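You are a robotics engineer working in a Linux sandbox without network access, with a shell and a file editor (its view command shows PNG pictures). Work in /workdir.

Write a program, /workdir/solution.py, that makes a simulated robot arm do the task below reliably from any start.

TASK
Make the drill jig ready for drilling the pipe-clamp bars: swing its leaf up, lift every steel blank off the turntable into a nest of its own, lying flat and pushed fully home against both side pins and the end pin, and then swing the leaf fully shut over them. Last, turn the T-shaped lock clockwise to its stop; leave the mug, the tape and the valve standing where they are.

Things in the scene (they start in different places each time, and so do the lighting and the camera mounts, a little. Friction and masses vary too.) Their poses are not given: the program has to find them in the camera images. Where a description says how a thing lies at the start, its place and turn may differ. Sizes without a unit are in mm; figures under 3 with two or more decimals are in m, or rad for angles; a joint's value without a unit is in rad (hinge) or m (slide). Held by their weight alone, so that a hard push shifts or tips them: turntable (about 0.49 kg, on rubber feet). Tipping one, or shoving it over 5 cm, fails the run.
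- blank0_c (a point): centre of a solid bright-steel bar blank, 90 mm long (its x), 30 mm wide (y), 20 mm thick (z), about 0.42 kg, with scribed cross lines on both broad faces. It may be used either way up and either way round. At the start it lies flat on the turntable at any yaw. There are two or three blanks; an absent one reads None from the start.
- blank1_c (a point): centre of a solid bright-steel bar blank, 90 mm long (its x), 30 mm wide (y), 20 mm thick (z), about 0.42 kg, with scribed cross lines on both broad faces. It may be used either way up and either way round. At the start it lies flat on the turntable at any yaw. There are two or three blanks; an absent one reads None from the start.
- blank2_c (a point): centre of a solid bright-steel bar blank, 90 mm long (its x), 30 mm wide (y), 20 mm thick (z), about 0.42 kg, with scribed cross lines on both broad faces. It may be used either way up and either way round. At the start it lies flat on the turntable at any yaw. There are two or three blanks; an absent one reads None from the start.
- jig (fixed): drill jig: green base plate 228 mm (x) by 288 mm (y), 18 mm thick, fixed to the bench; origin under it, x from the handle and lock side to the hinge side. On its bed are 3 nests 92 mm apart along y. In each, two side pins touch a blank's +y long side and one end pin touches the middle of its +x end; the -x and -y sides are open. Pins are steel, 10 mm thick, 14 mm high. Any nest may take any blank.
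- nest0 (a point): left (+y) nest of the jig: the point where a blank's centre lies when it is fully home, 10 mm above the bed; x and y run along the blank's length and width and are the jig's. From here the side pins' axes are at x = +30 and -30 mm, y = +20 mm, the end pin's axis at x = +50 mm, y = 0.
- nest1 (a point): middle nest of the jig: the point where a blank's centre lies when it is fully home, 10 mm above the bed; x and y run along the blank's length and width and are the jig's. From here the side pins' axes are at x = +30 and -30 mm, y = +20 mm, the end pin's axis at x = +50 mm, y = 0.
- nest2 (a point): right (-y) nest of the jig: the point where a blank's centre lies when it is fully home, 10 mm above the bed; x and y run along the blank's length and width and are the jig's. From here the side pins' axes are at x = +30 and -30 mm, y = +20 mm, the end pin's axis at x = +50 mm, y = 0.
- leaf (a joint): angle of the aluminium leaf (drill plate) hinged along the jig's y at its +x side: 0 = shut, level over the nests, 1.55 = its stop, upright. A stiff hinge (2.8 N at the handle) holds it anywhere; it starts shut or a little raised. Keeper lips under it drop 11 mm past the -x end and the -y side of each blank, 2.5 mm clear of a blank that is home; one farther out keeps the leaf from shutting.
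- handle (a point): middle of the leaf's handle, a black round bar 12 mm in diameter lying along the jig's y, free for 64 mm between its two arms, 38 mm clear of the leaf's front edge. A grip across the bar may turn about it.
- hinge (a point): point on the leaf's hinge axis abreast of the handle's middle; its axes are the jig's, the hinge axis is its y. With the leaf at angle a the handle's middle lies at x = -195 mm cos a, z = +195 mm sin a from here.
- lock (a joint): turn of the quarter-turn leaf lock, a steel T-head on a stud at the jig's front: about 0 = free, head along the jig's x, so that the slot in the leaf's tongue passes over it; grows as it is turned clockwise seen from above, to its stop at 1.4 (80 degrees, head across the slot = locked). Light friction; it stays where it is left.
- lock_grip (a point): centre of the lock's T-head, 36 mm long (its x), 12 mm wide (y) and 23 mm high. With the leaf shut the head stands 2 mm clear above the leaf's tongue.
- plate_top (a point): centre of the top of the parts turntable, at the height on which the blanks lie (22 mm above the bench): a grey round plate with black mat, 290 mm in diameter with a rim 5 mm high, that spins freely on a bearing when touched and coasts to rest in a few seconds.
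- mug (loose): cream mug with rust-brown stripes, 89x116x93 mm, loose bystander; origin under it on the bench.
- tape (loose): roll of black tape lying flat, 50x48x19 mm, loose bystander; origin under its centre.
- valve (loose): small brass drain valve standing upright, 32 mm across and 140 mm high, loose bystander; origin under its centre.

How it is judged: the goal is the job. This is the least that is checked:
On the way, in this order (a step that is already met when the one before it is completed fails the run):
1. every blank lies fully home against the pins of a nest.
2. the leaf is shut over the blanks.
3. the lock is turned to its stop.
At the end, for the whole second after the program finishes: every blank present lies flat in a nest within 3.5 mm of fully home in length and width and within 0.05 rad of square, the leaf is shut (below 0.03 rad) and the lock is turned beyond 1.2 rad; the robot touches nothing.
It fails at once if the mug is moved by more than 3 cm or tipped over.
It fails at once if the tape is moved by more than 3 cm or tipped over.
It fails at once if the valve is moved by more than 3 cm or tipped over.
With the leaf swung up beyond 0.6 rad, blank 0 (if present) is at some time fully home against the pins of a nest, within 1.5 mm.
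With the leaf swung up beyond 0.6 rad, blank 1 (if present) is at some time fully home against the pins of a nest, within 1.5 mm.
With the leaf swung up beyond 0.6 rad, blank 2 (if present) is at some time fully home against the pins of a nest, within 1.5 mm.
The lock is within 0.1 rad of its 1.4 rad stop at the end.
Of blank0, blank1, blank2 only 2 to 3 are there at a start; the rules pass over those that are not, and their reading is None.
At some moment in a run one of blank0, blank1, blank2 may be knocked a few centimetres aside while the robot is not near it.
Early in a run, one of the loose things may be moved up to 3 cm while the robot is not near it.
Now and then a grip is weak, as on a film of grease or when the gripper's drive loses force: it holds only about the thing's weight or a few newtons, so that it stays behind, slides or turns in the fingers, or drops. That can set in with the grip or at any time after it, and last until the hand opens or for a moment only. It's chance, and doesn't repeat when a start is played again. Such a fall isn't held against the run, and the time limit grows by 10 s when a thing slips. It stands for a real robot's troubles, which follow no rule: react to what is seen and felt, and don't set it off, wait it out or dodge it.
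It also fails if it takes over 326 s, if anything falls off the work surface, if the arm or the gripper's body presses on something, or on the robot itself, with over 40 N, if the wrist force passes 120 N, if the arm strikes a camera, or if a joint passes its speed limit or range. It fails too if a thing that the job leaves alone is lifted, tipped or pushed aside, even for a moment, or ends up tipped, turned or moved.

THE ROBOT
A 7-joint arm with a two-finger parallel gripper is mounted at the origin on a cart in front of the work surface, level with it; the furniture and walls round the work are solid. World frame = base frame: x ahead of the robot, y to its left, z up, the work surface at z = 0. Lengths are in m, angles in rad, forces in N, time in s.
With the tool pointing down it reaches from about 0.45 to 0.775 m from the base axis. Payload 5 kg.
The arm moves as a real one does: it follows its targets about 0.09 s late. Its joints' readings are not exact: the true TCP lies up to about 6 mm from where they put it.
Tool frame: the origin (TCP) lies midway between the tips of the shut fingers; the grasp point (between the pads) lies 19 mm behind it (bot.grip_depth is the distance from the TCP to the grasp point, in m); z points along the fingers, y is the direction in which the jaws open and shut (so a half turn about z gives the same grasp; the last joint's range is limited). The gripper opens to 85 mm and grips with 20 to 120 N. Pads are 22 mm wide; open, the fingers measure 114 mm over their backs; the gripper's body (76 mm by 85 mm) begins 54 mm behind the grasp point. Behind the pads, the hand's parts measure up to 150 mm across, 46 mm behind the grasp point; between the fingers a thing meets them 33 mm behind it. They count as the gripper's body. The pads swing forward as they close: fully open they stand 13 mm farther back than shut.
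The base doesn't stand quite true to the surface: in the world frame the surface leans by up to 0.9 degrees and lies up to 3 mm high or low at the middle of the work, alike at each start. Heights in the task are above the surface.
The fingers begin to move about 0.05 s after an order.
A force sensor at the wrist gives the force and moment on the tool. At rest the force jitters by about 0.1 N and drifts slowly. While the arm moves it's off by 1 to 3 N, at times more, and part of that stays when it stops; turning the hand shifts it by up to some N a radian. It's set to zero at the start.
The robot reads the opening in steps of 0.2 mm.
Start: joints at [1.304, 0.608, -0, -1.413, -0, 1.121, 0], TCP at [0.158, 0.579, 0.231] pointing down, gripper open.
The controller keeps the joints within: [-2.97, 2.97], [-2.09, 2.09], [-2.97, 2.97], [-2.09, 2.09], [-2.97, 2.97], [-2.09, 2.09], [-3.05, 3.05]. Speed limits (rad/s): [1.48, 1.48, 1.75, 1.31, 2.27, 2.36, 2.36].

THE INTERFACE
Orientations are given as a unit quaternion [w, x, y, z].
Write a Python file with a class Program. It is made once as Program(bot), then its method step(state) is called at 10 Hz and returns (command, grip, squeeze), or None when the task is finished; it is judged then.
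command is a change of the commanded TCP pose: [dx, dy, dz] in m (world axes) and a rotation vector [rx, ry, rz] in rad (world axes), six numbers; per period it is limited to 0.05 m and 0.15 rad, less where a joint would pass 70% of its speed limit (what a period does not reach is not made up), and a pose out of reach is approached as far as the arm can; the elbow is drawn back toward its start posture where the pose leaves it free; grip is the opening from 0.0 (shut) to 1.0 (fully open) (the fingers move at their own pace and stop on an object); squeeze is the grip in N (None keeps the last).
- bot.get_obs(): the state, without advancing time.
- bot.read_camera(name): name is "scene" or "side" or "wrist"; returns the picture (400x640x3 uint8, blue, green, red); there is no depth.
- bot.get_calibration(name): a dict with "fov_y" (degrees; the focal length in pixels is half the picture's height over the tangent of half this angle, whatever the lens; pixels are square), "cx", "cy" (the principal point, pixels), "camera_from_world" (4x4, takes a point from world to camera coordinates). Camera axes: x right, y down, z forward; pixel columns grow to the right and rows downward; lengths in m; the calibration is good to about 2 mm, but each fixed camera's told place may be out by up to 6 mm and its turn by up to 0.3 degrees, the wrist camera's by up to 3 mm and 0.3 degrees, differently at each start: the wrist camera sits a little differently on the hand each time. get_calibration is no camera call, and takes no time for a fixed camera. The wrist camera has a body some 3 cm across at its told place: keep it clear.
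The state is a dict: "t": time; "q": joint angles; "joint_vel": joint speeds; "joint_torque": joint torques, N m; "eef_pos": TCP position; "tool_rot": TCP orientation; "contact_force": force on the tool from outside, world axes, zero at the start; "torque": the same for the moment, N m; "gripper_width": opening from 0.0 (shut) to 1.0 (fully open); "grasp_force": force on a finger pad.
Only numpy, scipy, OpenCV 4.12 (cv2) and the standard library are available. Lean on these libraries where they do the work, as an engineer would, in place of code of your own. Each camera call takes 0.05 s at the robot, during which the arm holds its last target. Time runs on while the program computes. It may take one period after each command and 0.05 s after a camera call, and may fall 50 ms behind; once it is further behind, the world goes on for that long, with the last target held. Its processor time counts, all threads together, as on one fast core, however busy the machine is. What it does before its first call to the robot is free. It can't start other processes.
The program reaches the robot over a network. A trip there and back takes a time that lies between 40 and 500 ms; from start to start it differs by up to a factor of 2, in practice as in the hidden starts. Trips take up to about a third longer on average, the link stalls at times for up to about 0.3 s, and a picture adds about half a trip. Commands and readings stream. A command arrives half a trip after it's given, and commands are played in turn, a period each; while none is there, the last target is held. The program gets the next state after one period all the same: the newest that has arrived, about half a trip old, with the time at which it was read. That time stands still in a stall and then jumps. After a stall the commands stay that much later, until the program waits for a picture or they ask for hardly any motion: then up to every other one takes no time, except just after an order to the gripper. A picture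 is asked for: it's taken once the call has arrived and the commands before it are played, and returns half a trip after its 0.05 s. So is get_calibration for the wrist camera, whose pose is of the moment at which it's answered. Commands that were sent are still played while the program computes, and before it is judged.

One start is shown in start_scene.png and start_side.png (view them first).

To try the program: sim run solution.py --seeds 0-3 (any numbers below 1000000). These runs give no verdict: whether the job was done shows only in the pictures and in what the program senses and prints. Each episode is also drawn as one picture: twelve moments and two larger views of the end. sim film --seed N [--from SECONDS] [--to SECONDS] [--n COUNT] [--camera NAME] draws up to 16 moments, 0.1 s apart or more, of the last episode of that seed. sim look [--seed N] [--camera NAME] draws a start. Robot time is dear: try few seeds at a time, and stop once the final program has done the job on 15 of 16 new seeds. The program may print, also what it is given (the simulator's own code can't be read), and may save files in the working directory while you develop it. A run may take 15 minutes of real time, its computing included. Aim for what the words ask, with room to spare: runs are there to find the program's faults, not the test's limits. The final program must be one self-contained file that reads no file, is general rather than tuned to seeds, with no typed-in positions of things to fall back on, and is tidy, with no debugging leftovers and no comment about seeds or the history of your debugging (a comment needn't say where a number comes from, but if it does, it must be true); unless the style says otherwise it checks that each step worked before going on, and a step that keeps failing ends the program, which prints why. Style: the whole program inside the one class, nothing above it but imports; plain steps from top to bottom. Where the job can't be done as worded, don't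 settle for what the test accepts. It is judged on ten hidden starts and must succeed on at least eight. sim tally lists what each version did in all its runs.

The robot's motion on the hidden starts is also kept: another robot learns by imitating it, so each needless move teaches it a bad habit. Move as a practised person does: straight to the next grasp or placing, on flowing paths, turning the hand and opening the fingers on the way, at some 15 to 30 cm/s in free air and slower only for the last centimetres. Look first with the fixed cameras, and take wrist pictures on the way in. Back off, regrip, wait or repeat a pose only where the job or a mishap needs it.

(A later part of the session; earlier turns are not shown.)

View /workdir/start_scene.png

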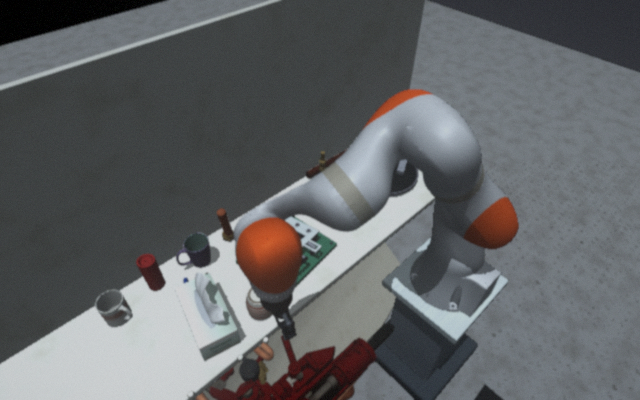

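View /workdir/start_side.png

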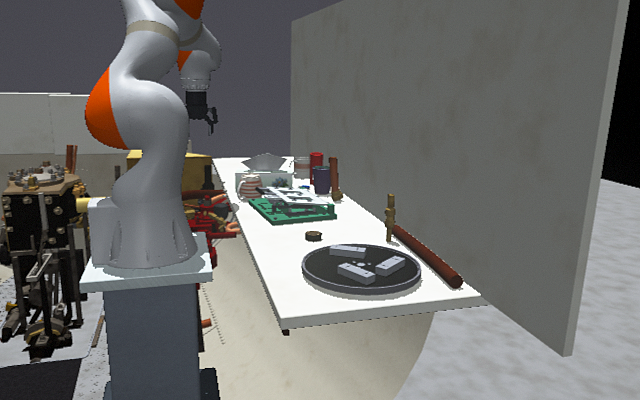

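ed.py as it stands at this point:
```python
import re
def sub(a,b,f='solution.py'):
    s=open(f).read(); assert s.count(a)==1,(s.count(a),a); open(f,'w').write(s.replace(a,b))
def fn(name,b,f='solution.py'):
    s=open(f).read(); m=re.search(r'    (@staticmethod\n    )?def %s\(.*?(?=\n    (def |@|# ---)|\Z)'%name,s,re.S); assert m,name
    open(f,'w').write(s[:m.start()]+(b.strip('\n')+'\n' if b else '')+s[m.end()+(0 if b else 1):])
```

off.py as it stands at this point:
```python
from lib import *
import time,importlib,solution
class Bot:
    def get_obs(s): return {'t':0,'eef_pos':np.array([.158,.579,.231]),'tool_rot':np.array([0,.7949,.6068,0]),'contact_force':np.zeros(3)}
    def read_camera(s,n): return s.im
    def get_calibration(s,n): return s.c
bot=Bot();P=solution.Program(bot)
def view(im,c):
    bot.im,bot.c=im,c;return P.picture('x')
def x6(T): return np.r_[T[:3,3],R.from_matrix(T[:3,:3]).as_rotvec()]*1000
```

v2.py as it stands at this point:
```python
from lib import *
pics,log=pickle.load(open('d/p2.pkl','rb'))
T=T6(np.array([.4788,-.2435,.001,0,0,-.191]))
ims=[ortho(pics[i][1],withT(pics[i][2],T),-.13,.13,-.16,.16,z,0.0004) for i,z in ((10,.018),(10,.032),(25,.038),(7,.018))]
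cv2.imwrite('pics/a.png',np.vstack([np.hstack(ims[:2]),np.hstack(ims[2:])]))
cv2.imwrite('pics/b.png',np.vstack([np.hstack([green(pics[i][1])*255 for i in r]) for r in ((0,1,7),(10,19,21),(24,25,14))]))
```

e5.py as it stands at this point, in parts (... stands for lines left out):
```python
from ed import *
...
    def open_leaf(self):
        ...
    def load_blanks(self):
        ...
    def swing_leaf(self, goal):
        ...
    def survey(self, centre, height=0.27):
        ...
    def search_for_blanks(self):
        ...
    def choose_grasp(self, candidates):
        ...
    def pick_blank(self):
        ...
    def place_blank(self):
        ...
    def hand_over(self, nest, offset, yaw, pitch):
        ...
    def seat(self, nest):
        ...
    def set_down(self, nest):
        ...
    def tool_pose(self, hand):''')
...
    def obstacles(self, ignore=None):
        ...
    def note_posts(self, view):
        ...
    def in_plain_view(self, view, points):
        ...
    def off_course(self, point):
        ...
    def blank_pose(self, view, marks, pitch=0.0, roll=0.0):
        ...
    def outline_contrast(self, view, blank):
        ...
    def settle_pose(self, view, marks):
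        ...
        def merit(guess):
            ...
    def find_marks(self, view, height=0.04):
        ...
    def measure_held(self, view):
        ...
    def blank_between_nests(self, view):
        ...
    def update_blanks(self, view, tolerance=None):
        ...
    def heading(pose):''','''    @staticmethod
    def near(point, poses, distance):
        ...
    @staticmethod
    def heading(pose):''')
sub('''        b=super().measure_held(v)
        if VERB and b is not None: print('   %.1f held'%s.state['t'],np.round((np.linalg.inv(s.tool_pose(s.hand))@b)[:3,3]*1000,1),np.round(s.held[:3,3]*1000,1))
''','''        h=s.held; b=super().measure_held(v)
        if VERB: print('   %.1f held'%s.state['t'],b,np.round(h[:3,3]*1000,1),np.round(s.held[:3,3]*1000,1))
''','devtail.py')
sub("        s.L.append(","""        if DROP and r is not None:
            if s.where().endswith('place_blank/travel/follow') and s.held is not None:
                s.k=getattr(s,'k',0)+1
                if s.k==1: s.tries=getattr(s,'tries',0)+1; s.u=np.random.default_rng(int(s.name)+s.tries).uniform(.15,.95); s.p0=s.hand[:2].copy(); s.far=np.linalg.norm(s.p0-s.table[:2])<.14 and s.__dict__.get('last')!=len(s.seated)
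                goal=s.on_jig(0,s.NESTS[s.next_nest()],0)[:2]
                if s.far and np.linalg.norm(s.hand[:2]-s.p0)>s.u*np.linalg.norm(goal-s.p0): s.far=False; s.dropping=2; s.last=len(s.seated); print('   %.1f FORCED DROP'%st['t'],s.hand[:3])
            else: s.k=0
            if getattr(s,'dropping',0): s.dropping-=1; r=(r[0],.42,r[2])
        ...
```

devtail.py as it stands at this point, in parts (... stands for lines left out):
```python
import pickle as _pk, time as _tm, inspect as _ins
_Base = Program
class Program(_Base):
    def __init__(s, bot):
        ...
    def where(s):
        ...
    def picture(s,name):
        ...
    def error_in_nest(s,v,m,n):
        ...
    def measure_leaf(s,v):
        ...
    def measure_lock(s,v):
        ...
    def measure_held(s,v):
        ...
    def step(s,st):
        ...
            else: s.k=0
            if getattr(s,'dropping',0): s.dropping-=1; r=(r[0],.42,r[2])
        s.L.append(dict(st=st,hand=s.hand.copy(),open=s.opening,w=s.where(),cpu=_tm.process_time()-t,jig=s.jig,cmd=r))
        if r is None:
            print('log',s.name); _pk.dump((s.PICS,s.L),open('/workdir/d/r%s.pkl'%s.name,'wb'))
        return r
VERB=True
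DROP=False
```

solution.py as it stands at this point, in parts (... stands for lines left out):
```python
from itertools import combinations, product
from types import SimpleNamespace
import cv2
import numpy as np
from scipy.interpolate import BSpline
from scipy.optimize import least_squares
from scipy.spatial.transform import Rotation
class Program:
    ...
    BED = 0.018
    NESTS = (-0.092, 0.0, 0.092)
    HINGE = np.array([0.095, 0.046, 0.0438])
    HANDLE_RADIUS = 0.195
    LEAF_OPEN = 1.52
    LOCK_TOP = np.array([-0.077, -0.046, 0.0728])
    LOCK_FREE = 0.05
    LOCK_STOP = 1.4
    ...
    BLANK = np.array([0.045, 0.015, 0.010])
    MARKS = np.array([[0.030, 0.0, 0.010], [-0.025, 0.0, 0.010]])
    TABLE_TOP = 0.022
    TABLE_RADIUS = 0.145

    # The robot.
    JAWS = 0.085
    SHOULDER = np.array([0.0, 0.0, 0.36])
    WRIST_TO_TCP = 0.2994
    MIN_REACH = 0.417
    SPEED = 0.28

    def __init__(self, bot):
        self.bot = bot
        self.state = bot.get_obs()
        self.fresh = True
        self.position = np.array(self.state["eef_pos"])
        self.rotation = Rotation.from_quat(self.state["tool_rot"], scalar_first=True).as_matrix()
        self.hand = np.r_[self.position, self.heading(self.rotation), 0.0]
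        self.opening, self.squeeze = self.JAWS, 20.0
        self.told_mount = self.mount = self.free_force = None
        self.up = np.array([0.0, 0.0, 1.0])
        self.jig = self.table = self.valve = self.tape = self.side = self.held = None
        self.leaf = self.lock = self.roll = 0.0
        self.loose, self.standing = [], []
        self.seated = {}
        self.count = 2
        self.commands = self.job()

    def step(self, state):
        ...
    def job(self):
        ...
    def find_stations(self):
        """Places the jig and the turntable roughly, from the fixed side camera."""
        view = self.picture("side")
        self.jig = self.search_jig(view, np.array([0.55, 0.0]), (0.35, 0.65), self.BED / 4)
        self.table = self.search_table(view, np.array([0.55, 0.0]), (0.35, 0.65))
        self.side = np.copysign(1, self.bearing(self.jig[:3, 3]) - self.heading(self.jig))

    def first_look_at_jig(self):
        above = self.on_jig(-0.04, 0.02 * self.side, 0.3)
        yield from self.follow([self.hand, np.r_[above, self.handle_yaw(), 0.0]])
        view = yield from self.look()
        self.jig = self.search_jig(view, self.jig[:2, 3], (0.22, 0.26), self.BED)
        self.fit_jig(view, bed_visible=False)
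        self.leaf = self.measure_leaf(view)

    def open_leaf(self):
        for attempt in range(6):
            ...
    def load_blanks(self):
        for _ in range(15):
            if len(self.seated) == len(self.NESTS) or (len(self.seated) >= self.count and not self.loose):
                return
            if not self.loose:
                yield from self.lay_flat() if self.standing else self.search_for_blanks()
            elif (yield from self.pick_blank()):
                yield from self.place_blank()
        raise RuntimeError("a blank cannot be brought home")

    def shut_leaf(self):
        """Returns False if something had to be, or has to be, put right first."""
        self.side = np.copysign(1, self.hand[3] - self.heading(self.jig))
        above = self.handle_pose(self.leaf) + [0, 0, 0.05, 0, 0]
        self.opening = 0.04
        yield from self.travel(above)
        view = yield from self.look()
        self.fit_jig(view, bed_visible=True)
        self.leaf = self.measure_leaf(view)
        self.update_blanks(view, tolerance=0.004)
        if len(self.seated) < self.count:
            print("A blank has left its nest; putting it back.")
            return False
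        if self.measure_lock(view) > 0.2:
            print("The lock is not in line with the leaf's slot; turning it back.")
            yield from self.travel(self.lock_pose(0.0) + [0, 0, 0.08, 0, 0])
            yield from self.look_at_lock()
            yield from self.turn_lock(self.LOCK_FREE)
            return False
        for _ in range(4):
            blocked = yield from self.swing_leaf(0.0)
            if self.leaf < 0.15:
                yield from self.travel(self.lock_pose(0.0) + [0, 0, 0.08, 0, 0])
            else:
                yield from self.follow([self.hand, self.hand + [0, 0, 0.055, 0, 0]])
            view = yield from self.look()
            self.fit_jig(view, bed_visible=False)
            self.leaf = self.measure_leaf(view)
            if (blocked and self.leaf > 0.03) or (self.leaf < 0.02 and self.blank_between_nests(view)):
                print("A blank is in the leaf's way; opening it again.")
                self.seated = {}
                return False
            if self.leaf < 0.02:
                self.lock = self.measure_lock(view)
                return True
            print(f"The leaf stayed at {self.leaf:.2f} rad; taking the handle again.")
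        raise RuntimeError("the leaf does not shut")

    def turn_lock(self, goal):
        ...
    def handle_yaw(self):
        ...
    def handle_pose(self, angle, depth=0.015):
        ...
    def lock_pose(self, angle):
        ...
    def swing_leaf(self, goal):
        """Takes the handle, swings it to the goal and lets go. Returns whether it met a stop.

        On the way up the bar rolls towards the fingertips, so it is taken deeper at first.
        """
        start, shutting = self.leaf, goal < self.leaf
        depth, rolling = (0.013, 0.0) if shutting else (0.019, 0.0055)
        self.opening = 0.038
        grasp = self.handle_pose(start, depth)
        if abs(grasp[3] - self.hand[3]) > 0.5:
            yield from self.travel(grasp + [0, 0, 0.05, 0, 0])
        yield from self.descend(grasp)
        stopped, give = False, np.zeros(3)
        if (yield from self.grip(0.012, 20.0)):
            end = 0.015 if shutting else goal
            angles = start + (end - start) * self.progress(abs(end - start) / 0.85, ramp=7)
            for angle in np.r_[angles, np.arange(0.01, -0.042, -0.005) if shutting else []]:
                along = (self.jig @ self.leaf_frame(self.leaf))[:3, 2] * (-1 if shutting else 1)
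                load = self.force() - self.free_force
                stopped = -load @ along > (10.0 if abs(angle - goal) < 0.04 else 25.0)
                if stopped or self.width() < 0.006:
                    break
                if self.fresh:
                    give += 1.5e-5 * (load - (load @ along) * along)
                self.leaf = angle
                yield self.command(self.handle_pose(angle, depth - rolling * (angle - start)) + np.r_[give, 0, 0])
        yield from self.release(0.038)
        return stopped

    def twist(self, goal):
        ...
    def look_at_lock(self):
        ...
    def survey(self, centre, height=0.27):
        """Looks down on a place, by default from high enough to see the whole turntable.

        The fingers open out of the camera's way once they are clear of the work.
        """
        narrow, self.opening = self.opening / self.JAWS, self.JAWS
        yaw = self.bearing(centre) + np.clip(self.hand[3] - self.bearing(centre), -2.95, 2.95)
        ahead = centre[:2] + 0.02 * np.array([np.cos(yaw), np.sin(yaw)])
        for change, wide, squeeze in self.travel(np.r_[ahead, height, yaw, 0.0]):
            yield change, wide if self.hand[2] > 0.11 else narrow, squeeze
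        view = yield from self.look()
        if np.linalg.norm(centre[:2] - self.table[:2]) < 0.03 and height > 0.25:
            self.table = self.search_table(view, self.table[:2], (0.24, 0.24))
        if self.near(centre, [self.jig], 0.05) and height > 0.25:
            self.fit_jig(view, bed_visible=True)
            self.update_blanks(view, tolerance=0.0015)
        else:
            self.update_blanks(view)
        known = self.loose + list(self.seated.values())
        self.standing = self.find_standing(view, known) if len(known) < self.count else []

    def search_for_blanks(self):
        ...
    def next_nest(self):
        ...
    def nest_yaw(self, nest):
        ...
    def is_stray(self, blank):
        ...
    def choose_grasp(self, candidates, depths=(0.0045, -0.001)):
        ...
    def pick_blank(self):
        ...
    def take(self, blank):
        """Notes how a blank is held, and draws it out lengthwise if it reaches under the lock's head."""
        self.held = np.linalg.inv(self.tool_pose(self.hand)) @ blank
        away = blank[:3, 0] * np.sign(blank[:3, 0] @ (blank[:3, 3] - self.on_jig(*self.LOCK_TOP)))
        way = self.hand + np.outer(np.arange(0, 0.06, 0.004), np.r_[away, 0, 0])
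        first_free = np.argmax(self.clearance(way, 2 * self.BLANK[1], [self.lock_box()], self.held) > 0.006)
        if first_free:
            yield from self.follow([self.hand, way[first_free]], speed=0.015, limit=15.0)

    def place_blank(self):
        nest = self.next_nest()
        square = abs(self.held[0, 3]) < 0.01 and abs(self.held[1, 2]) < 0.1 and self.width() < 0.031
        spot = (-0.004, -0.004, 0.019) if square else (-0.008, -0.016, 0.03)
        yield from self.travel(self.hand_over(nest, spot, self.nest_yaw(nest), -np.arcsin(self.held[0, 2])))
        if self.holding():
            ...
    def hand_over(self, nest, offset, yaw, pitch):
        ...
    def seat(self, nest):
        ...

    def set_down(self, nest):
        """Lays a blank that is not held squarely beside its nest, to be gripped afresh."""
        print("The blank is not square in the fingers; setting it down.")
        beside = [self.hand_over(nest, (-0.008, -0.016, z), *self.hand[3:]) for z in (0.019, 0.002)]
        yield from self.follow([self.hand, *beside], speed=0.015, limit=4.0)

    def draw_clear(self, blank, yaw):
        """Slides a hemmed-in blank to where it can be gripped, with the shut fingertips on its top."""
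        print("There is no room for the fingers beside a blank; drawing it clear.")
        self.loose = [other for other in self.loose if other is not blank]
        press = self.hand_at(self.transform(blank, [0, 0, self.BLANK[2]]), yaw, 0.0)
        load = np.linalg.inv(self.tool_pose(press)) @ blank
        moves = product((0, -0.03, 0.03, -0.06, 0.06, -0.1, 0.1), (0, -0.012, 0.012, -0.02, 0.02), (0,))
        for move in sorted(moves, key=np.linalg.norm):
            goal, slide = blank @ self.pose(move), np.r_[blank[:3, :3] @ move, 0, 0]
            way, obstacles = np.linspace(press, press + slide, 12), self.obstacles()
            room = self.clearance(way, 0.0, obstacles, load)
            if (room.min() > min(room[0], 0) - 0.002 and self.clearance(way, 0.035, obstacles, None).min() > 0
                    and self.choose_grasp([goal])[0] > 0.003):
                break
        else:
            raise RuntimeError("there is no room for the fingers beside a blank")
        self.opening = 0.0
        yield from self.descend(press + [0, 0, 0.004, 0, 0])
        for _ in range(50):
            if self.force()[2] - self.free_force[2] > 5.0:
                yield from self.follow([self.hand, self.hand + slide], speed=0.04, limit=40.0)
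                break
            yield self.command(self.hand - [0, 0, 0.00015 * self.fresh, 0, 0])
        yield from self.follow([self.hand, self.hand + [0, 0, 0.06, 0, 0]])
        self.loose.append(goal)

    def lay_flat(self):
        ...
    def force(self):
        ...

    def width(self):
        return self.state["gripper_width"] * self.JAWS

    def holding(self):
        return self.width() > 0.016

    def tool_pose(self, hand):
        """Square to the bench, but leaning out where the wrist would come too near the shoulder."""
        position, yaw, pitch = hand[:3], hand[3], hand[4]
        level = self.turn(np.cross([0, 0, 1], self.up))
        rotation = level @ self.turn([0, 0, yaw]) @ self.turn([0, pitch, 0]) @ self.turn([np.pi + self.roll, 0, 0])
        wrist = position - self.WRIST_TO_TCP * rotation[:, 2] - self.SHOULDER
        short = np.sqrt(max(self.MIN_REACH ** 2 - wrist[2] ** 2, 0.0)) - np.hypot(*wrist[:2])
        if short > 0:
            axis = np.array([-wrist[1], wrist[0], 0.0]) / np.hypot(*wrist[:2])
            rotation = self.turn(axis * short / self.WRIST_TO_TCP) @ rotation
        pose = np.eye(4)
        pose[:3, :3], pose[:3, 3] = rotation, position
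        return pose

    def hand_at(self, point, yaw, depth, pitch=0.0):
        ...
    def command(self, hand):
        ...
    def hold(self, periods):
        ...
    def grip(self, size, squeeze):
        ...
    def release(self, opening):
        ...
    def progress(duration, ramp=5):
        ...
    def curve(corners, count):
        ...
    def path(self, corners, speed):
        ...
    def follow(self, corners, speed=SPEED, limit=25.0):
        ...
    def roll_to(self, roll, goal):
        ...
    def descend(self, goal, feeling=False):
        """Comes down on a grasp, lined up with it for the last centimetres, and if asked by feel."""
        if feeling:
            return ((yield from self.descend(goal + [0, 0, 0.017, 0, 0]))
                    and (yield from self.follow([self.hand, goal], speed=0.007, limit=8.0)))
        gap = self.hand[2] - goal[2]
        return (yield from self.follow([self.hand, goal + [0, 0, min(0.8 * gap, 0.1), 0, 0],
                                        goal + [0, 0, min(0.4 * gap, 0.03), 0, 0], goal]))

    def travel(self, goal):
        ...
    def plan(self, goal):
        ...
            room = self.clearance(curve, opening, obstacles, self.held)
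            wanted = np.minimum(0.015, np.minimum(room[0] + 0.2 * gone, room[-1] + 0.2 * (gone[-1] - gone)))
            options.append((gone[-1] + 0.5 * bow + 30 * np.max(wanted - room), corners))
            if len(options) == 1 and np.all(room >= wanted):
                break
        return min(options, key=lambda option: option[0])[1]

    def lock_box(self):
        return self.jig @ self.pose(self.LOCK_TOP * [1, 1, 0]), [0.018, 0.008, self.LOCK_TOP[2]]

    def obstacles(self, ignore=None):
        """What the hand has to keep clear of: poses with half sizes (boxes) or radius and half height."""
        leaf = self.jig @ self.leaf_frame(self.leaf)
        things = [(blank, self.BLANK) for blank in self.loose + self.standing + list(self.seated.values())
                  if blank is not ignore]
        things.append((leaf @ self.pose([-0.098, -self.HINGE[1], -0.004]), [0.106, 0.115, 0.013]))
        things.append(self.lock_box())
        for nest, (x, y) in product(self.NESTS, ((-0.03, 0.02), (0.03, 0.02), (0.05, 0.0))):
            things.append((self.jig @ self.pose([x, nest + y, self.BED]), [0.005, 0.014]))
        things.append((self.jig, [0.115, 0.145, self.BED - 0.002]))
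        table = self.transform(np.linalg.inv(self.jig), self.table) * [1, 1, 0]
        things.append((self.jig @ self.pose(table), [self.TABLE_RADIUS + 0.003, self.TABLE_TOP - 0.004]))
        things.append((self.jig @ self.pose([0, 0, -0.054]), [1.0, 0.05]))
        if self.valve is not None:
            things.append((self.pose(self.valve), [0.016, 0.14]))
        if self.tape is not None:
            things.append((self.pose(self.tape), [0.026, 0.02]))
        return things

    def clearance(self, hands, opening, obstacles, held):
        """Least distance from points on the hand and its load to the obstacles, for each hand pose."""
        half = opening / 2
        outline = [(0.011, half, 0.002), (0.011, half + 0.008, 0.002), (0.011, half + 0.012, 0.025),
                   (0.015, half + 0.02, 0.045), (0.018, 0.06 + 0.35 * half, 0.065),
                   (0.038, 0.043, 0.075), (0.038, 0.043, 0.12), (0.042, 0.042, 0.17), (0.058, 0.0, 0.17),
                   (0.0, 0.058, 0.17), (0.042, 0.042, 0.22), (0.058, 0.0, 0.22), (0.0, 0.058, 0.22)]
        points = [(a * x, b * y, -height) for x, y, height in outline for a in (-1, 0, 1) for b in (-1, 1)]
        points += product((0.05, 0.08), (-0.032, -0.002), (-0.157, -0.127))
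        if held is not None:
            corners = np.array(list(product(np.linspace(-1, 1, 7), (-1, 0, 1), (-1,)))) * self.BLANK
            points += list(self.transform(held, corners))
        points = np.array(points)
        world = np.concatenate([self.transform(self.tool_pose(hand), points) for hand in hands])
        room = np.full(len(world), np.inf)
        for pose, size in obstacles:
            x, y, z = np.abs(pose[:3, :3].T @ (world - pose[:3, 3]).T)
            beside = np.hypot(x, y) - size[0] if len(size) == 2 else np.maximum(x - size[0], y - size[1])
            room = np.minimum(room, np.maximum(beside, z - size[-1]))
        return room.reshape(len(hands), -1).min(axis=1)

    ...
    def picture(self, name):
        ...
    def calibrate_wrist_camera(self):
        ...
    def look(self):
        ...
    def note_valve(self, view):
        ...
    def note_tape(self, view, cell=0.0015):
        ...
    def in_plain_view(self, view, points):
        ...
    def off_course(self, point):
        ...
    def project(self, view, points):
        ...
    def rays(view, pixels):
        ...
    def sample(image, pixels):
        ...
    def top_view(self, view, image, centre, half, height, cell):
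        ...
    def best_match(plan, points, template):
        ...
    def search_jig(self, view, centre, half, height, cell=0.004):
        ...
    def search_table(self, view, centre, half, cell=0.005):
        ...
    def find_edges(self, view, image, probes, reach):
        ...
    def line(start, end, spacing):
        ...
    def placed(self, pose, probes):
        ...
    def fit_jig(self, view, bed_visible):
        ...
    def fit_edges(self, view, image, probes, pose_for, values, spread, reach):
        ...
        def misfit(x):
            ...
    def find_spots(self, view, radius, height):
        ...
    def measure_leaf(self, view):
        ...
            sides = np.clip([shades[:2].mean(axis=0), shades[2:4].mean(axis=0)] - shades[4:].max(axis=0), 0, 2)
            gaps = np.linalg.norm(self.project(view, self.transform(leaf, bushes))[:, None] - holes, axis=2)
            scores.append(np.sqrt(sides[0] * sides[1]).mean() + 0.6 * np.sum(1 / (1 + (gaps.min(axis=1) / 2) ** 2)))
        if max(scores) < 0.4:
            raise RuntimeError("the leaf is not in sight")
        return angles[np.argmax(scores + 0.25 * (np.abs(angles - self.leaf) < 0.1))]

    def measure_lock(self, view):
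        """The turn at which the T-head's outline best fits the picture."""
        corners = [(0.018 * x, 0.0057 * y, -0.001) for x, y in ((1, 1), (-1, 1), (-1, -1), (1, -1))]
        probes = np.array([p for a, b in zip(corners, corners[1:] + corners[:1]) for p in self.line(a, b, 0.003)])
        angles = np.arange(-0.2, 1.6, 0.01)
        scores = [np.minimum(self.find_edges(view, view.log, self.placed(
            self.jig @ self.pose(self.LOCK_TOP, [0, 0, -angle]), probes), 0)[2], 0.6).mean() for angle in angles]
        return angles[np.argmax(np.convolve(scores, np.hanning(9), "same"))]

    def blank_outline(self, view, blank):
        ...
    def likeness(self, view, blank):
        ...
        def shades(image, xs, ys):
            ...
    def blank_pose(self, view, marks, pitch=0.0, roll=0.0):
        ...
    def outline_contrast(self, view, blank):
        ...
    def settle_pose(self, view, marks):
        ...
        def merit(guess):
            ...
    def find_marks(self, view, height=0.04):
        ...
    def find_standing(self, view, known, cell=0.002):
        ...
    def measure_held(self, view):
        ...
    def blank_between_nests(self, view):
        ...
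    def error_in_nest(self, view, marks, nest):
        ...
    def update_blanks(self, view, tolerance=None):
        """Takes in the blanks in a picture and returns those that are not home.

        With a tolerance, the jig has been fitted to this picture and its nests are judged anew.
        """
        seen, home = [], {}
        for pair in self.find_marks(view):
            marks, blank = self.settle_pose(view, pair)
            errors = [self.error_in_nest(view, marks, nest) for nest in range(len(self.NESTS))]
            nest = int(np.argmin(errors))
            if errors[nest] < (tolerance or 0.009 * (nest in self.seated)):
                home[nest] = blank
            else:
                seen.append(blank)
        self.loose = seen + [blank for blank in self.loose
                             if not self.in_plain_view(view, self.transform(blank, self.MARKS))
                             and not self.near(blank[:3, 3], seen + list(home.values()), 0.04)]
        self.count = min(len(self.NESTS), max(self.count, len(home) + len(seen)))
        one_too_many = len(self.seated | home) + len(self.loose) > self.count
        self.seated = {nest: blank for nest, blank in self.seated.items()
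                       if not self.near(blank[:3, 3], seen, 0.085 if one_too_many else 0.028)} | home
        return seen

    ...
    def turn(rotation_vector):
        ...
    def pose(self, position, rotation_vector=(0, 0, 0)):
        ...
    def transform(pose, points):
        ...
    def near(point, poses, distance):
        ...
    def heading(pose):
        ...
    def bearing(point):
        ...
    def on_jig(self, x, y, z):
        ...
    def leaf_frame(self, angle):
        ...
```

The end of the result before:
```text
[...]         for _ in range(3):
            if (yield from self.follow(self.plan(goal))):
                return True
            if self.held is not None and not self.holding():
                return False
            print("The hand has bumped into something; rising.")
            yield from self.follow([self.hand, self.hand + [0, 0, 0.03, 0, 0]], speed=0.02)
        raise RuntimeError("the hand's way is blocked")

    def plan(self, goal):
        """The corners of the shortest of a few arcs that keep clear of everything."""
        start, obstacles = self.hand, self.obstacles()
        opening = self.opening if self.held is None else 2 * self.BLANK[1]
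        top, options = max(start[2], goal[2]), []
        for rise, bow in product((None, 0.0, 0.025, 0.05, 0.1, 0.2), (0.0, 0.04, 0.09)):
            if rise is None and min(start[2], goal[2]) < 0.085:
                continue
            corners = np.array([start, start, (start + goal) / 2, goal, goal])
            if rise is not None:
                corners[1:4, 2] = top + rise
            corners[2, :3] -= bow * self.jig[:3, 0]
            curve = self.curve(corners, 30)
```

```bash
cd /workdir && cat > e18.py <<'EOF'
from ed import *
sub('''        self.seated = {nest: blank for nest, blank in self.seated.items()
                       if not self.near(blank[:3, 3], seen, 0.085 if one_too_many else 0.028)} | home
''','''        self.seated = {nest: blank for nest, blank in self.seated.items()
                       if not self.near(blank[:3, 3], seen, 0.085 if one_too_many else 0.028)
                       and not (tolerance and self.in_plain_view(view, self.transform(blank, self.MARKS)))} | home
''')
sub('"""Comes down on a grasp, lined up with it for the last centimetres, and if asked by feel."""',
    '"""Comes down on a grasp, lined up for the last centimetres. When feeling, it creeps over those."""')
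sub('''    SPEED = 0.28
''','''    SPEED = 0.28
    WORKSPACE = (0.55, 0.0), (0.35, 0.65)  # Middle and half sizes of the area searched for the stations.
''')
sub("view, np.array([0.55, 0.0]), (0.35, 0.65), self.BED / 4)","view, *self.WORKSPACE, self.BED / 4)")
sub("view, np.array([0.55, 0.0]), (0.35, 0.65))","view, *self.WORKSPACE)")
sub('''        self.fresh = True
''','''        self.fresh = True  # False while the link stalls and repeats a reading.
''')
sub('''        self.jig = self.table = self.valve = self.tape = self.side = self.held = None
        self.leaf = self.lock = self.roll = 0.0
        self.loose, self.standing = [], []
        self.seated = {}
        self.count = 2
''','''        self.jig = self.table = self.valve = self.tape = None
        self.leaf = self.lock = self.roll = 0.0
        self.side = None  # Which way along the jig's y the camera points when the hand takes the handle.
        self.held = None  # Pose of the gripped blank in the tool frame.
        self.loose, self.standing, self.seated = [], [], {}  # Poses of blanks; the seated ones by nest.
        self.count = 2  # The least number of blanks there can be.
''')
sub('''        """Takes in the blanks in a picture and returns those that are not home.
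''','''        """Takes in the blanks in a picture and returns those that are not home. Hidden ones are remembered.
''')
EOF
python3 e18.py; cat > t15.py <<'EOF'
from off import *
for f in sorted(glob.glob('d/r*.pkl')):
    PP,L=pickle.load(open(f,'rb'));P.seated={};P.loose=[];P.count=3;o=[]
    for i,p in enumerate(PP):
        if p.get('table') is None or p['held'] is not None or p['leaf']<1.2 or p['by'] not in('place_blank','shut_leaf'): continue
        v=view(p['im'],p['c']);P.up=p['up'];P.jig=p['jig'];P.table=p['table'];P.fit_jig(v,True)
        b=set(P.seated);P.loose=[];s=P.update_blanks(v,.001 if p['by'][0]=='p' else .004)
        o.append('%d%s:%s%s%s'%(i,p['by'][0],''.join(map(str,sorted(P.seated))),'+%d'%len(s) if s else '',' LOST' if b-set(P.seated) else ''))
    print(f,*o)
EOF
python3 t15.py;  awk 'length>120{print FILENAME":"FNR": "length}' solution.py
```

```text
d/r02232.pkl 9p:0 14p:01 21p:01 24p:012 25s:012 31s:012 35s:012
d/r08920.pkl 9p:1 15p:2+1 LOST 18p:12 19s:12
d/r10722.pkl 6p:0 9p:01 10s:01
d/r30368.pkl 9p:1+1 13p:1+1 16p:12 17s:12 20p:12 21s:12
d/r34500.pkl 6p:0 9p:01 14p:012 15s:012
d/r37056.pkl 9p:+1 12p:+1 15p:0 20p:01 23p:01+1 26p:012 27s:012
d/r50944.pkl 9p:+1 12p:0 18p:01 24p:012 25s:012
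d/r73856.pkl 11p:0 16p:1+1 LOST 19p:01 20s:01
d/r80064.pkl 10p:0 15p:01 16s:01
d/r90096.pkl 7p:0 10p:01 13p:012 14s:01+1 LOST 20p:012 21s:012
d/r90097.pkl 7p:0 10p:01 11s:01
d/r90102.pkl 7p:0 10p:01 13p:012 14s:012
d/r90103.pkl 7p:0 10p:01 13p:012 14s:012
d/r90104.pkl 7p:0 11p:01 16p:012
d/r90111.pkl 7p:0 10p:01 11s:01
d/r90112.pkl 7p:1 12p:1+1 15p:1+1 18p:01
d/r90118.pkl 7p:0 10p:01 11s:01
d/r91256.pkl
```

```bash
cd /workdir && sim run solution.py --seeds 22-27
```

```text
seed 22: ran (60.08 s, 0.98 s of it while the program computed)
  peaks (forces smoothed over 0.04 s; joint_speed as a share of its limit): {'wrist_N': 64.91, 'joint_speed': 0.51}
  printed:
    Done: 3 blanks home, leaf shut and locked.
seed 23: ran (49.59 s, 0.48 s of it while the program computed)
  peaks (forces smoothed over 0.04 s; joint_speed as a share of its limit): {'wrist_N': 29.42, 'joint_speed': 0.54}
  printed:
    The blank slipped out of the fingers; looking for it.
    There is no room for the fingers beside a blank; drawing it clear.
    Stopped: there is no room for the fingers beside a blank
seed 24: stopped at 7.27 s: the arm or the gripper's body pressed on something with over 40 N (arm wrist1 on wall_cabin_right_1_c0) (7.27 s, 0.13 s of it while the program computed)
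  peaks (forces smoothed over 0.04 s; joint_speed as a share of its limit): {'wrist_N': 22.23, 'joint_speed': 0.48}
seed 25: ran (76.27 s, 0.71 s of it while the program computed)
  peaks (forces smoothed over 0.04 s; joint_speed as a share of its limit): {'wrist_N': 80.3, 'joint_speed': 0.54}
  printed:
    The blank is not square in the fingers; setting it down.
    The blank is not home yet; taking it again.
    The blank is not square in the fingers; setting it down.
    The blank is not home yet; taking it again.
    Done: 3 blanks home, leaf shut and locked.
seed 26: ran (57.54 s, 0.72 s of it while the program computed)
  peaks (forces smoothed over 0.04 s; joint_speed as a share of its limit): {'wrist_N': 61.69, 'joint_speed': 0.53}
  printed:
    Done: 3 blanks home, leaf shut and locked.
seed 27: ran (46.63 s, 0.69 s of it while the program computed)
  peaks (forces smoothed over 0.04 s; joint_speed as a share of its limit): {'wrist_N': 64.5, 'joint_speed': 0.53}
  printed:
    Done: 2 blanks home, leaf shut and locked.
seed 22 drawn, picture: /workdir/pics/film_48_22.png
seed 23 drawn, picture: /workdir/pics/film_48_23.png
seed 24 drawn, picture: /workdir/pics/film_48_24.png
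seed 25 drawn, picture: /workdir/pics/film_48_25.png
seed 26 drawn, picture: /workdir/pics/film_48_26.png
seed 27 drawn, picture: /workdir/pics/film_48_27.png
6 run
```

```bash
cd /workdir && sim film --seed 25 --from 12 --to 58 --n 16 --camera wrist
```

View /workdir/pics/film_48_24.png

View /workdir/pics/film_48_23.png

View /workdir/pics/part_7_25.png

```text
picture: /workdir/pics/part_7_25.png
```

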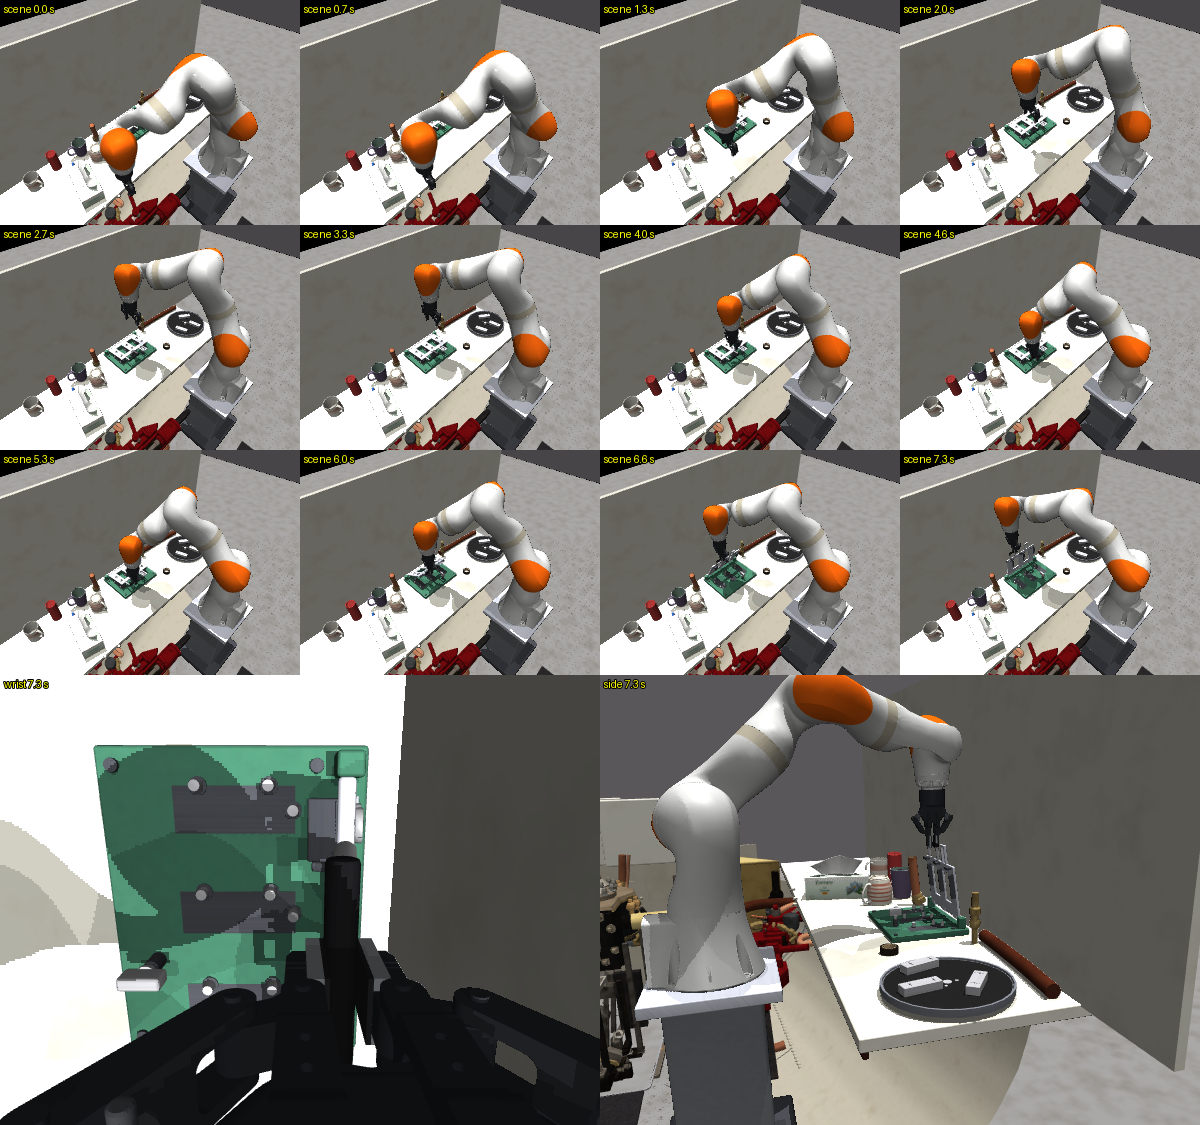

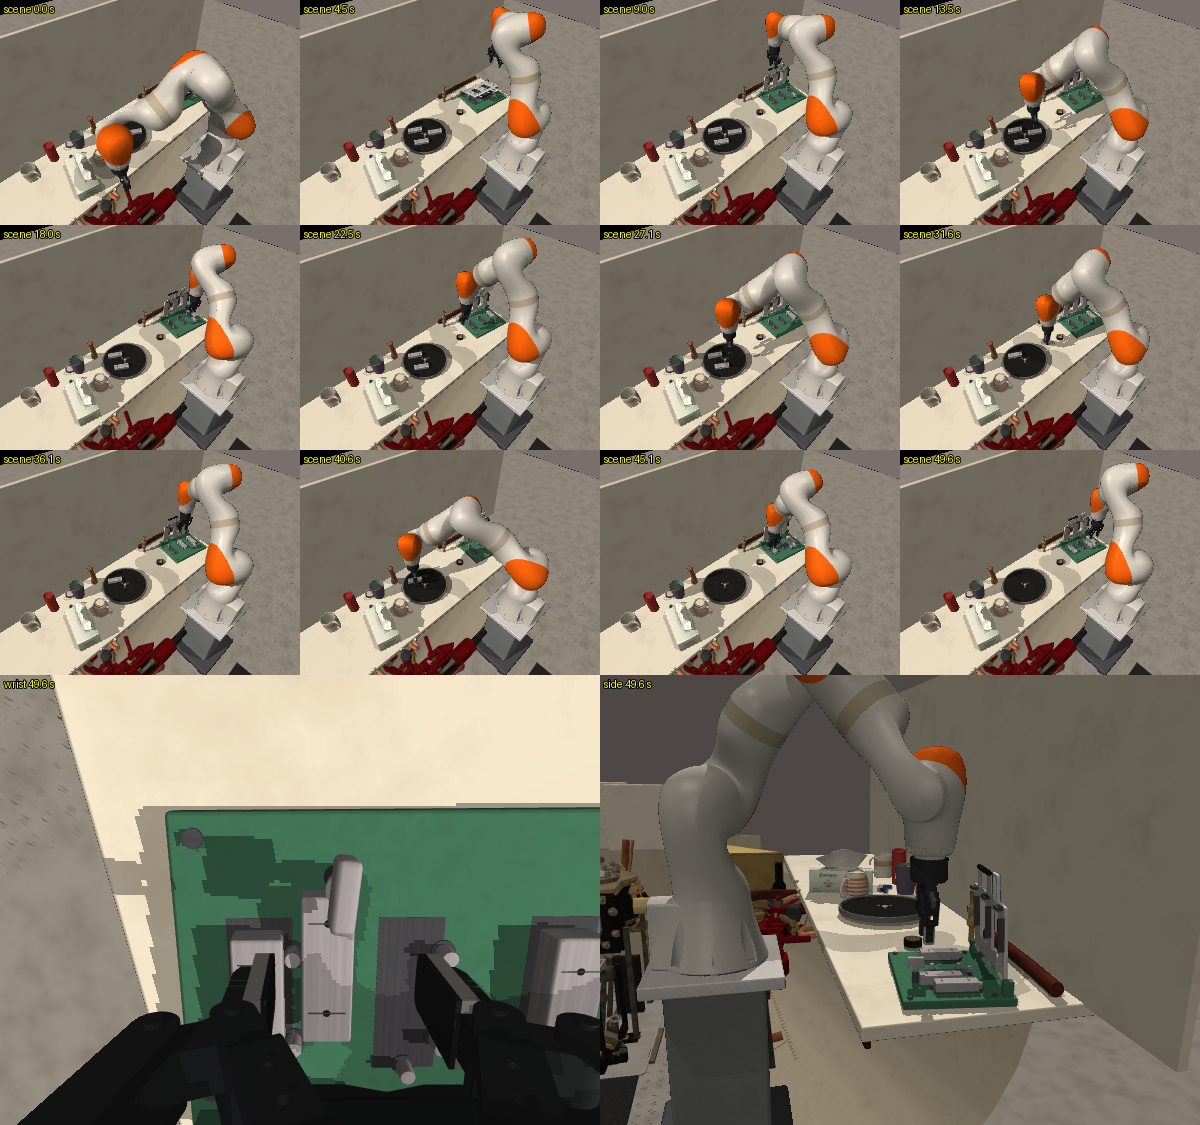

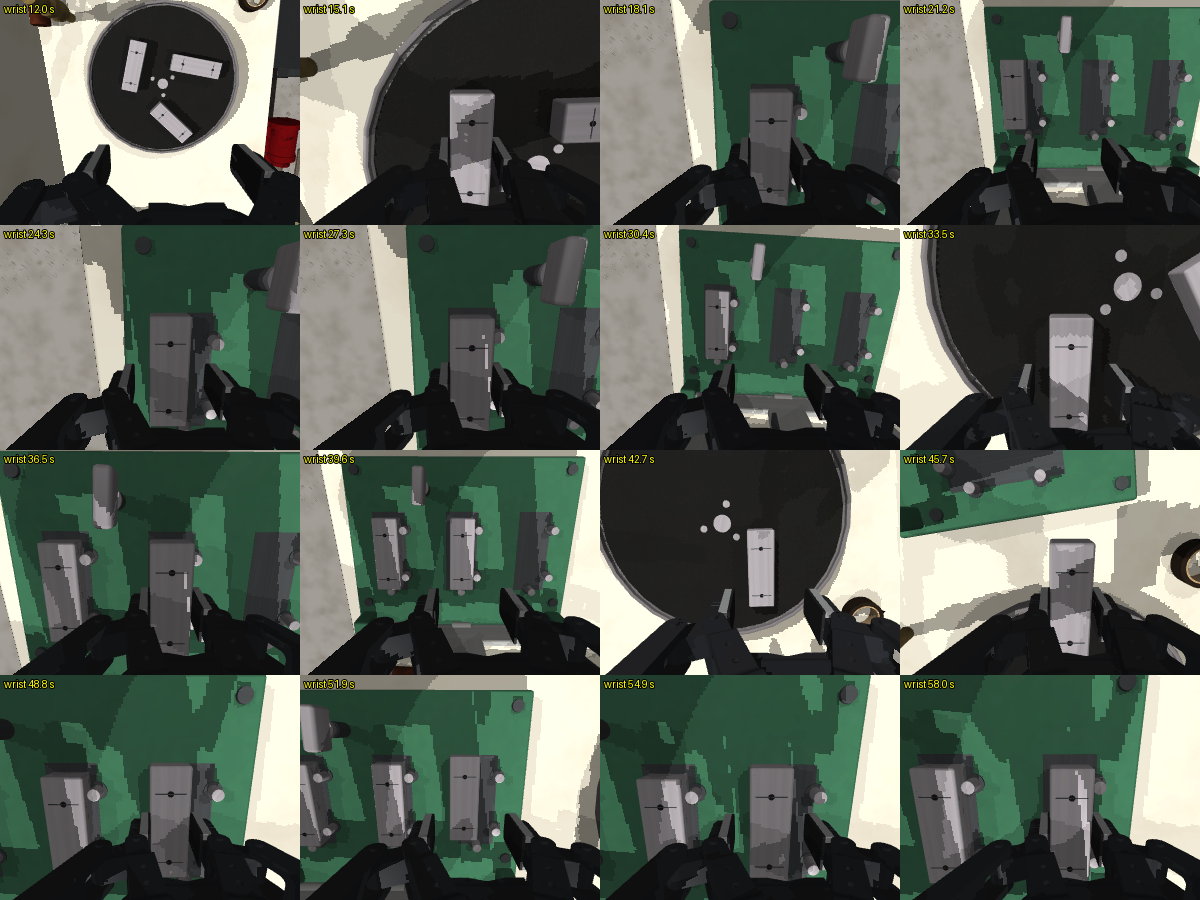

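```bash
cd /workdir && cat > t16.py <<'EOF'
from off import *
ims=[]
for n,idx in [('30368',(2,4)),('02232',(2,4)),('73856',(2,4)),('90118',(2,4))]:
    PP,L=pickle.load(open('d/r%s.pkl'%n,'rb'))
    acc=None
    for i in idx:
        p=PP[i];v=view(p['im'],p['c'])
        pl,pts=P.top_view(v,v.image,(.6,0),(.35,.6),0.003,.002)
        acc=pl if acc is None else np.where(acc.sum(2,keepdims=True)<100,pl,acc)
    acc=acc.astype(np.uint8).copy()
    for x in(.6,.7,.8,.9): r=int((x-.25)/.002);cv2.line(acc,(0,r),(600,r),(0,0,255));cv2.putText(acc,str(x),(0,r),0,.4,(0,255,255))
    for y in(-.4,-.2,0,.2,.4): c=int((y+.6)/.002);cv2.line(acc,(c,0),(c,350),(255,0,0));cv2.putText(acc,str(y),(c,12),0,.4,(0,255,255))
    ims.append(acc[:350,:600])
cv2.imwrite('pics/a.png',np.vstack([np.hstack(ims[:2]),np.hstack(ims[2:])]))
for f in sorted(glob.glob('d/r*.pkl')):
    PP,L=pickle.load(open(f,'rb'))
    if len(L)<50: continue
    H=np.array([l['hand'][:3] for l in L]);k=np.argmax(H[:,0]+.15*H[:,1]);print(f,np.round(H[k],3),L[k]['w'])
EOF
python3 t16.py
```

View /workdir/pics/a.png

```text
d/r02232.pkl [0.552 0.275 0.231] open_leaf/swing_leaf
d/r08920.pkl [0.559 0.189 0.075] load_blanks/pick_blank/descend/follow
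d/r10722.pkl [0.541 0.29  0.278] shut_leaf/travel/follow
d/r30368.pkl [0.59  0.148 0.075] load_blanks/pick_blank/descend/follow
d/r34500.pkl [0.569 0.077 0.059] load_blanks/pick_blank/descend/follow
d/r37056.pkl [0.555 0.32  0.116] load_blanks/pick_blank/travel/follow
d/r50944.pkl [0.516 0.331 0.234] open_leaf/swing_leaf
d/r73856.pkl [0.625 0.28  0.279] shut_leaf/travel/follow
d/r80064.pkl [0.564 0.29  0.278] shut_leaf/travel/follow
d/r90096.pkl [0.598 0.289 0.279] shut_leaf/travel/follow
d/r90097.pkl [0.543 0.325 0.279] shut_leaf/travel/follow
d/r90102.pkl [0.605 0.152 0.08 ] load_blanks/pick_blank/descend/follow
d/r90103.pkl [ 0.577 -0.174  0.229] open_leaf/swing_leaf
d/r90104.pkl [ 0.581 -0.187  0.228] open_leaf/swing_leaf
d/r90111.pkl [0.535 0.298 0.233] open_leaf/swing_leaf
d/r90112.pkl [ 0.567 -0.203  0.228] open_leaf/swing_leaf
d/r90118.pkl [0.636 0.241 0.233] open_leaf/swing_leaf
```

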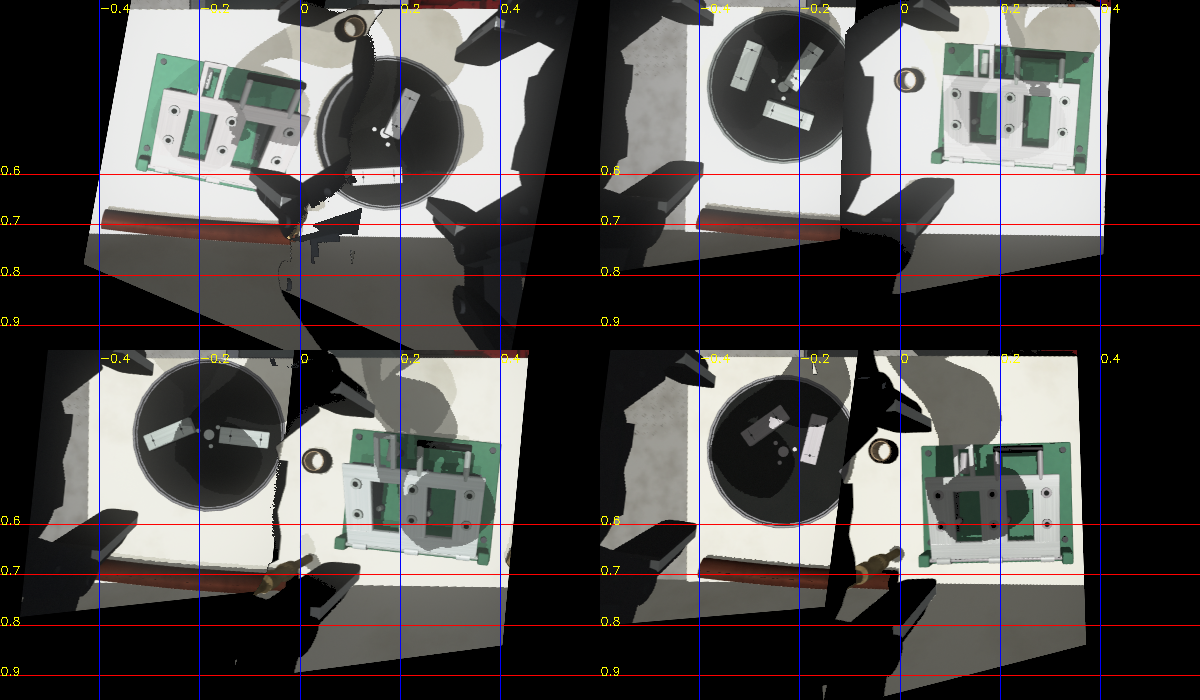

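```bash
cd /workdir && cp solution.py v7.py && cat > e19.py <<'EOF'
from ed import *
sub('''        self.leaf = self.lock = self.roll = 0.0
''','''        self.leaf = self.lock = self.roll = 0.0
        self.wall = None  # The x of the wall behind the bench.
''')
sub('''        self.fit_jig(view, bed_visible=False)
        self.leaf = self.measure_leaf(view)

    def open_leaf''','''        self.fit_jig(view, bed_visible=False)
        self.leaf = self.measure_leaf(view)
        self.wall = self.measure_wall(view, self.on_jig(0.125, 0, 0))

    def open_leaf''')
sub('''            self.table = self.search_table(view, self.table[:2], (0.24, 0.24))
''','''            self.table = self.search_table(view, self.table[:2], (0.24, 0.24))
            self.wall = max(self.wall, self.measure_wall(view, self.table + [self.TABLE_RADIUS, 0, 0]))
''')
sub('''    def measure_lock(self''','''    def measure_wall(self, view, start, cell=0.004):
        """The x at which the light bench ends behind a place. Things along the wall make it seem nearer."""
        plan, points = self.top_view(view, view.log[..., 1], start[:2] + [0.14, 0], (0.14, 0.2), 0.0, cell)
        falls = np.clip(plan[:-2] - plan[2:], 0, 0.5) * (plan[2:] > np.log(35))
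        return points[1 + np.argmax(falls.sum(axis=1)), 0, 0]

    def measure_lock(self''')
sub('''    def tool_pose(self, hand):
        """Square to the bench, but leaning out where the wrist would come too near the shoulder."""
''','''    def lean(self, position):
        """How far the hand leans back to keep itself and the wrist off the wall; more so when high up."""
        if self.wall is None:
            return 0.0
        margin = np.interp(position[2], (0.15, 0.2), (0.1, 0.14))
        return np.clip(4.0 * (position[0] + margin - self.wall), 0.0, 0.35)

    def tool_pose(self, hand):
        """Square to the bench, but leaning where the wrist would come too near the wall or the shoulder."""
''')
sub('''        level = self.turn(np.cross([0, 0, 1], self.up))
''','''        level = self.turn(np.cross([0, 0, 1], self.up) - [0, self.lean(position), 0])
''')
sub('''                yield self.command(self.handle_pose(angle, depth - rolling * (angle - start)) + np.r_[give, 0, 0])
''','''                rolled = rolling * (angle - start + self.lean(self.hand))
                yield self.command(self.handle_pose(angle, depth - rolled) + np.r_[give, 0, 0])
''')
sub('np.arange(0.01, -0.042, -0.005)','np.arange(0.01, -0.052, -0.005)')
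# lock as stud and head
sub('''    def lock_box(self):
        return self.jig @ self.pose(self.LOCK_TOP * [1, 1, 0]), [0.018, 0.008, self.LOCK_TOP[2]]

''','')
sub('''        things.append(self.lock_box())
''','''        things.append((self.jig @ self.pose(self.LOCK_TOP - [0, 0, 0.012]), [0.018, 0.008, 0.012]))
        things.append((self.jig @ self.pose(self.LOCK_TOP * [1, 1, 0]), [0.006, self.LOCK_TOP[2]]))
''')
sub('''        first_free = np.argmax(self.clearance(way, 2 * self.BLANK[1], [self.lock_box()], self.held) > 0.006)
''','''        under_head = self.jig @ self.pose(self.LOCK_TOP * [1, 1, 0]), [0.018, 0.008, self.LOCK_TOP[2]]
        first_free = np.argmax(self.clearance(way, 2 * self.BLANK[1], [under_head], self.held) > 0.006)
''')
sub('(-1, 0, 1), (-1,)))) * self.BLANK','(-1, 0, 1), (-1, 1)))) * self.BLANK')
sub('''            if (room.min() > min(room[0], 0) - 0.002 and self.clearance(way, 0.035, obstacles, None).min() > 0
                    and self.choose_grasp([goal])[0] > 0.003):
''','''            hand_room = self.clearance(way + [0, 0, 0.004, 0, 0], 0.035, obstacles, None).min()
            if room.min() > min(room[0], 0) - 0.002 and hand_room > 0 and self.choose_grasp([goal])[0] > 0.003:
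''')
sub('''    def draw_clear(self, blank, yaw):''','''    def draw_clear(self, blank, yaw):''')
sub('''        return v
''','''        if EACH: _pk.dump((s.PICS,s.L),open('/workdir/d/r%s.pkl'%s.name,'wb'))
        return v
''','devtail.py')
sub('DROP=False','DROP=False\nEACH=False','devtail.py')
EOF
python3 e19.py; cat > t17.py <<'EOF'
from off import *
for f in sorted(glob.glob('d/r*.pkl')):
    PP,L=pickle.load(open(f,'rb'));s=[p for p in PP if p['by']=='survey']
    if not s: continue
    p=[p for p in PP if p['by'][0]=='f' and p['name']=='wrist'][0];P.jig=s[0]['jig']
    a=P.measure_wall(view(p['im'],p['c']),P.on_jig(.125,0,0));v=view(s[0]['im'],s[0]['c']);t=P.search_table(v,s[0]['table'][:2],(.24,.24))
    print(f,'hinge',np.round(P.on_jig(*P.HINGE)[:2],3),'%.3f %.3f'%(a,P.measure_wall(v,t+[.145,0,0])),np.round(t[:2],2))
EOF
python3 t17.py
```

```text
d/r02232.pkl hinge [0.561 0.274] 0.719 0.677 [ 0.42 -0.23]
d/r08920.pkl hinge [ 0.552 -0.22 ] 0.679 0.719 [0.49 0.25]
d/r10722.pkl hinge [0.551 0.294] 0.717 0.679 [ 0.49 -0.14]
d/r30368.pkl hinge [ 0.596 -0.14 ] 0.688 0.724 [0.52 0.17]
d/r34500.pkl hinge [ 0.583 -0.217] 0.675 0.720 [0.52 0.14]
d/r37056.pkl hinge [ 0.593 -0.158] 0.665 0.719 [0.47 0.29]
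d/r50944.pkl hinge [0.526 0.333] 0.721 0.679 [ 0.47 -0.16]
d/r73856.pkl hinge [0.637 0.281] 0.722 0.688 [ 0.42 -0.18]
d/r80064.pkl hinge [0.575 0.293] 0.722 0.686 [ 0.47 -0.23]
d/r90096.pkl hinge [0.607 0.288] 0.720 0.681 [ 0.46 -0.18]
d/r90097.pkl hinge [0.555 0.328] 0.722 0.680 [ 0.5  -0.15]
d/r90102.pkl hinge [ 0.606 -0.132] 0.716 0.717 [0.54 0.19]
d/r90103.pkl hinge [ 0.588 -0.172] 0.719 0.720 [0.48 0.22]
d/r90104.pkl hinge [ 0.593 -0.189] 0.682 0.718 [0.47 0.18]
d/r90111.pkl hinge [0.548 0.3  ] 0.721 0.681 [ 0.48 -0.1 ]
d/r90112.pkl hinge [ 0.579 -0.202] 0.719 0.722 [0.45 0.29]
d/r90118.pkl hinge [0.649 0.244] 0.720 0.675 [ 0.45 -0.23]
```

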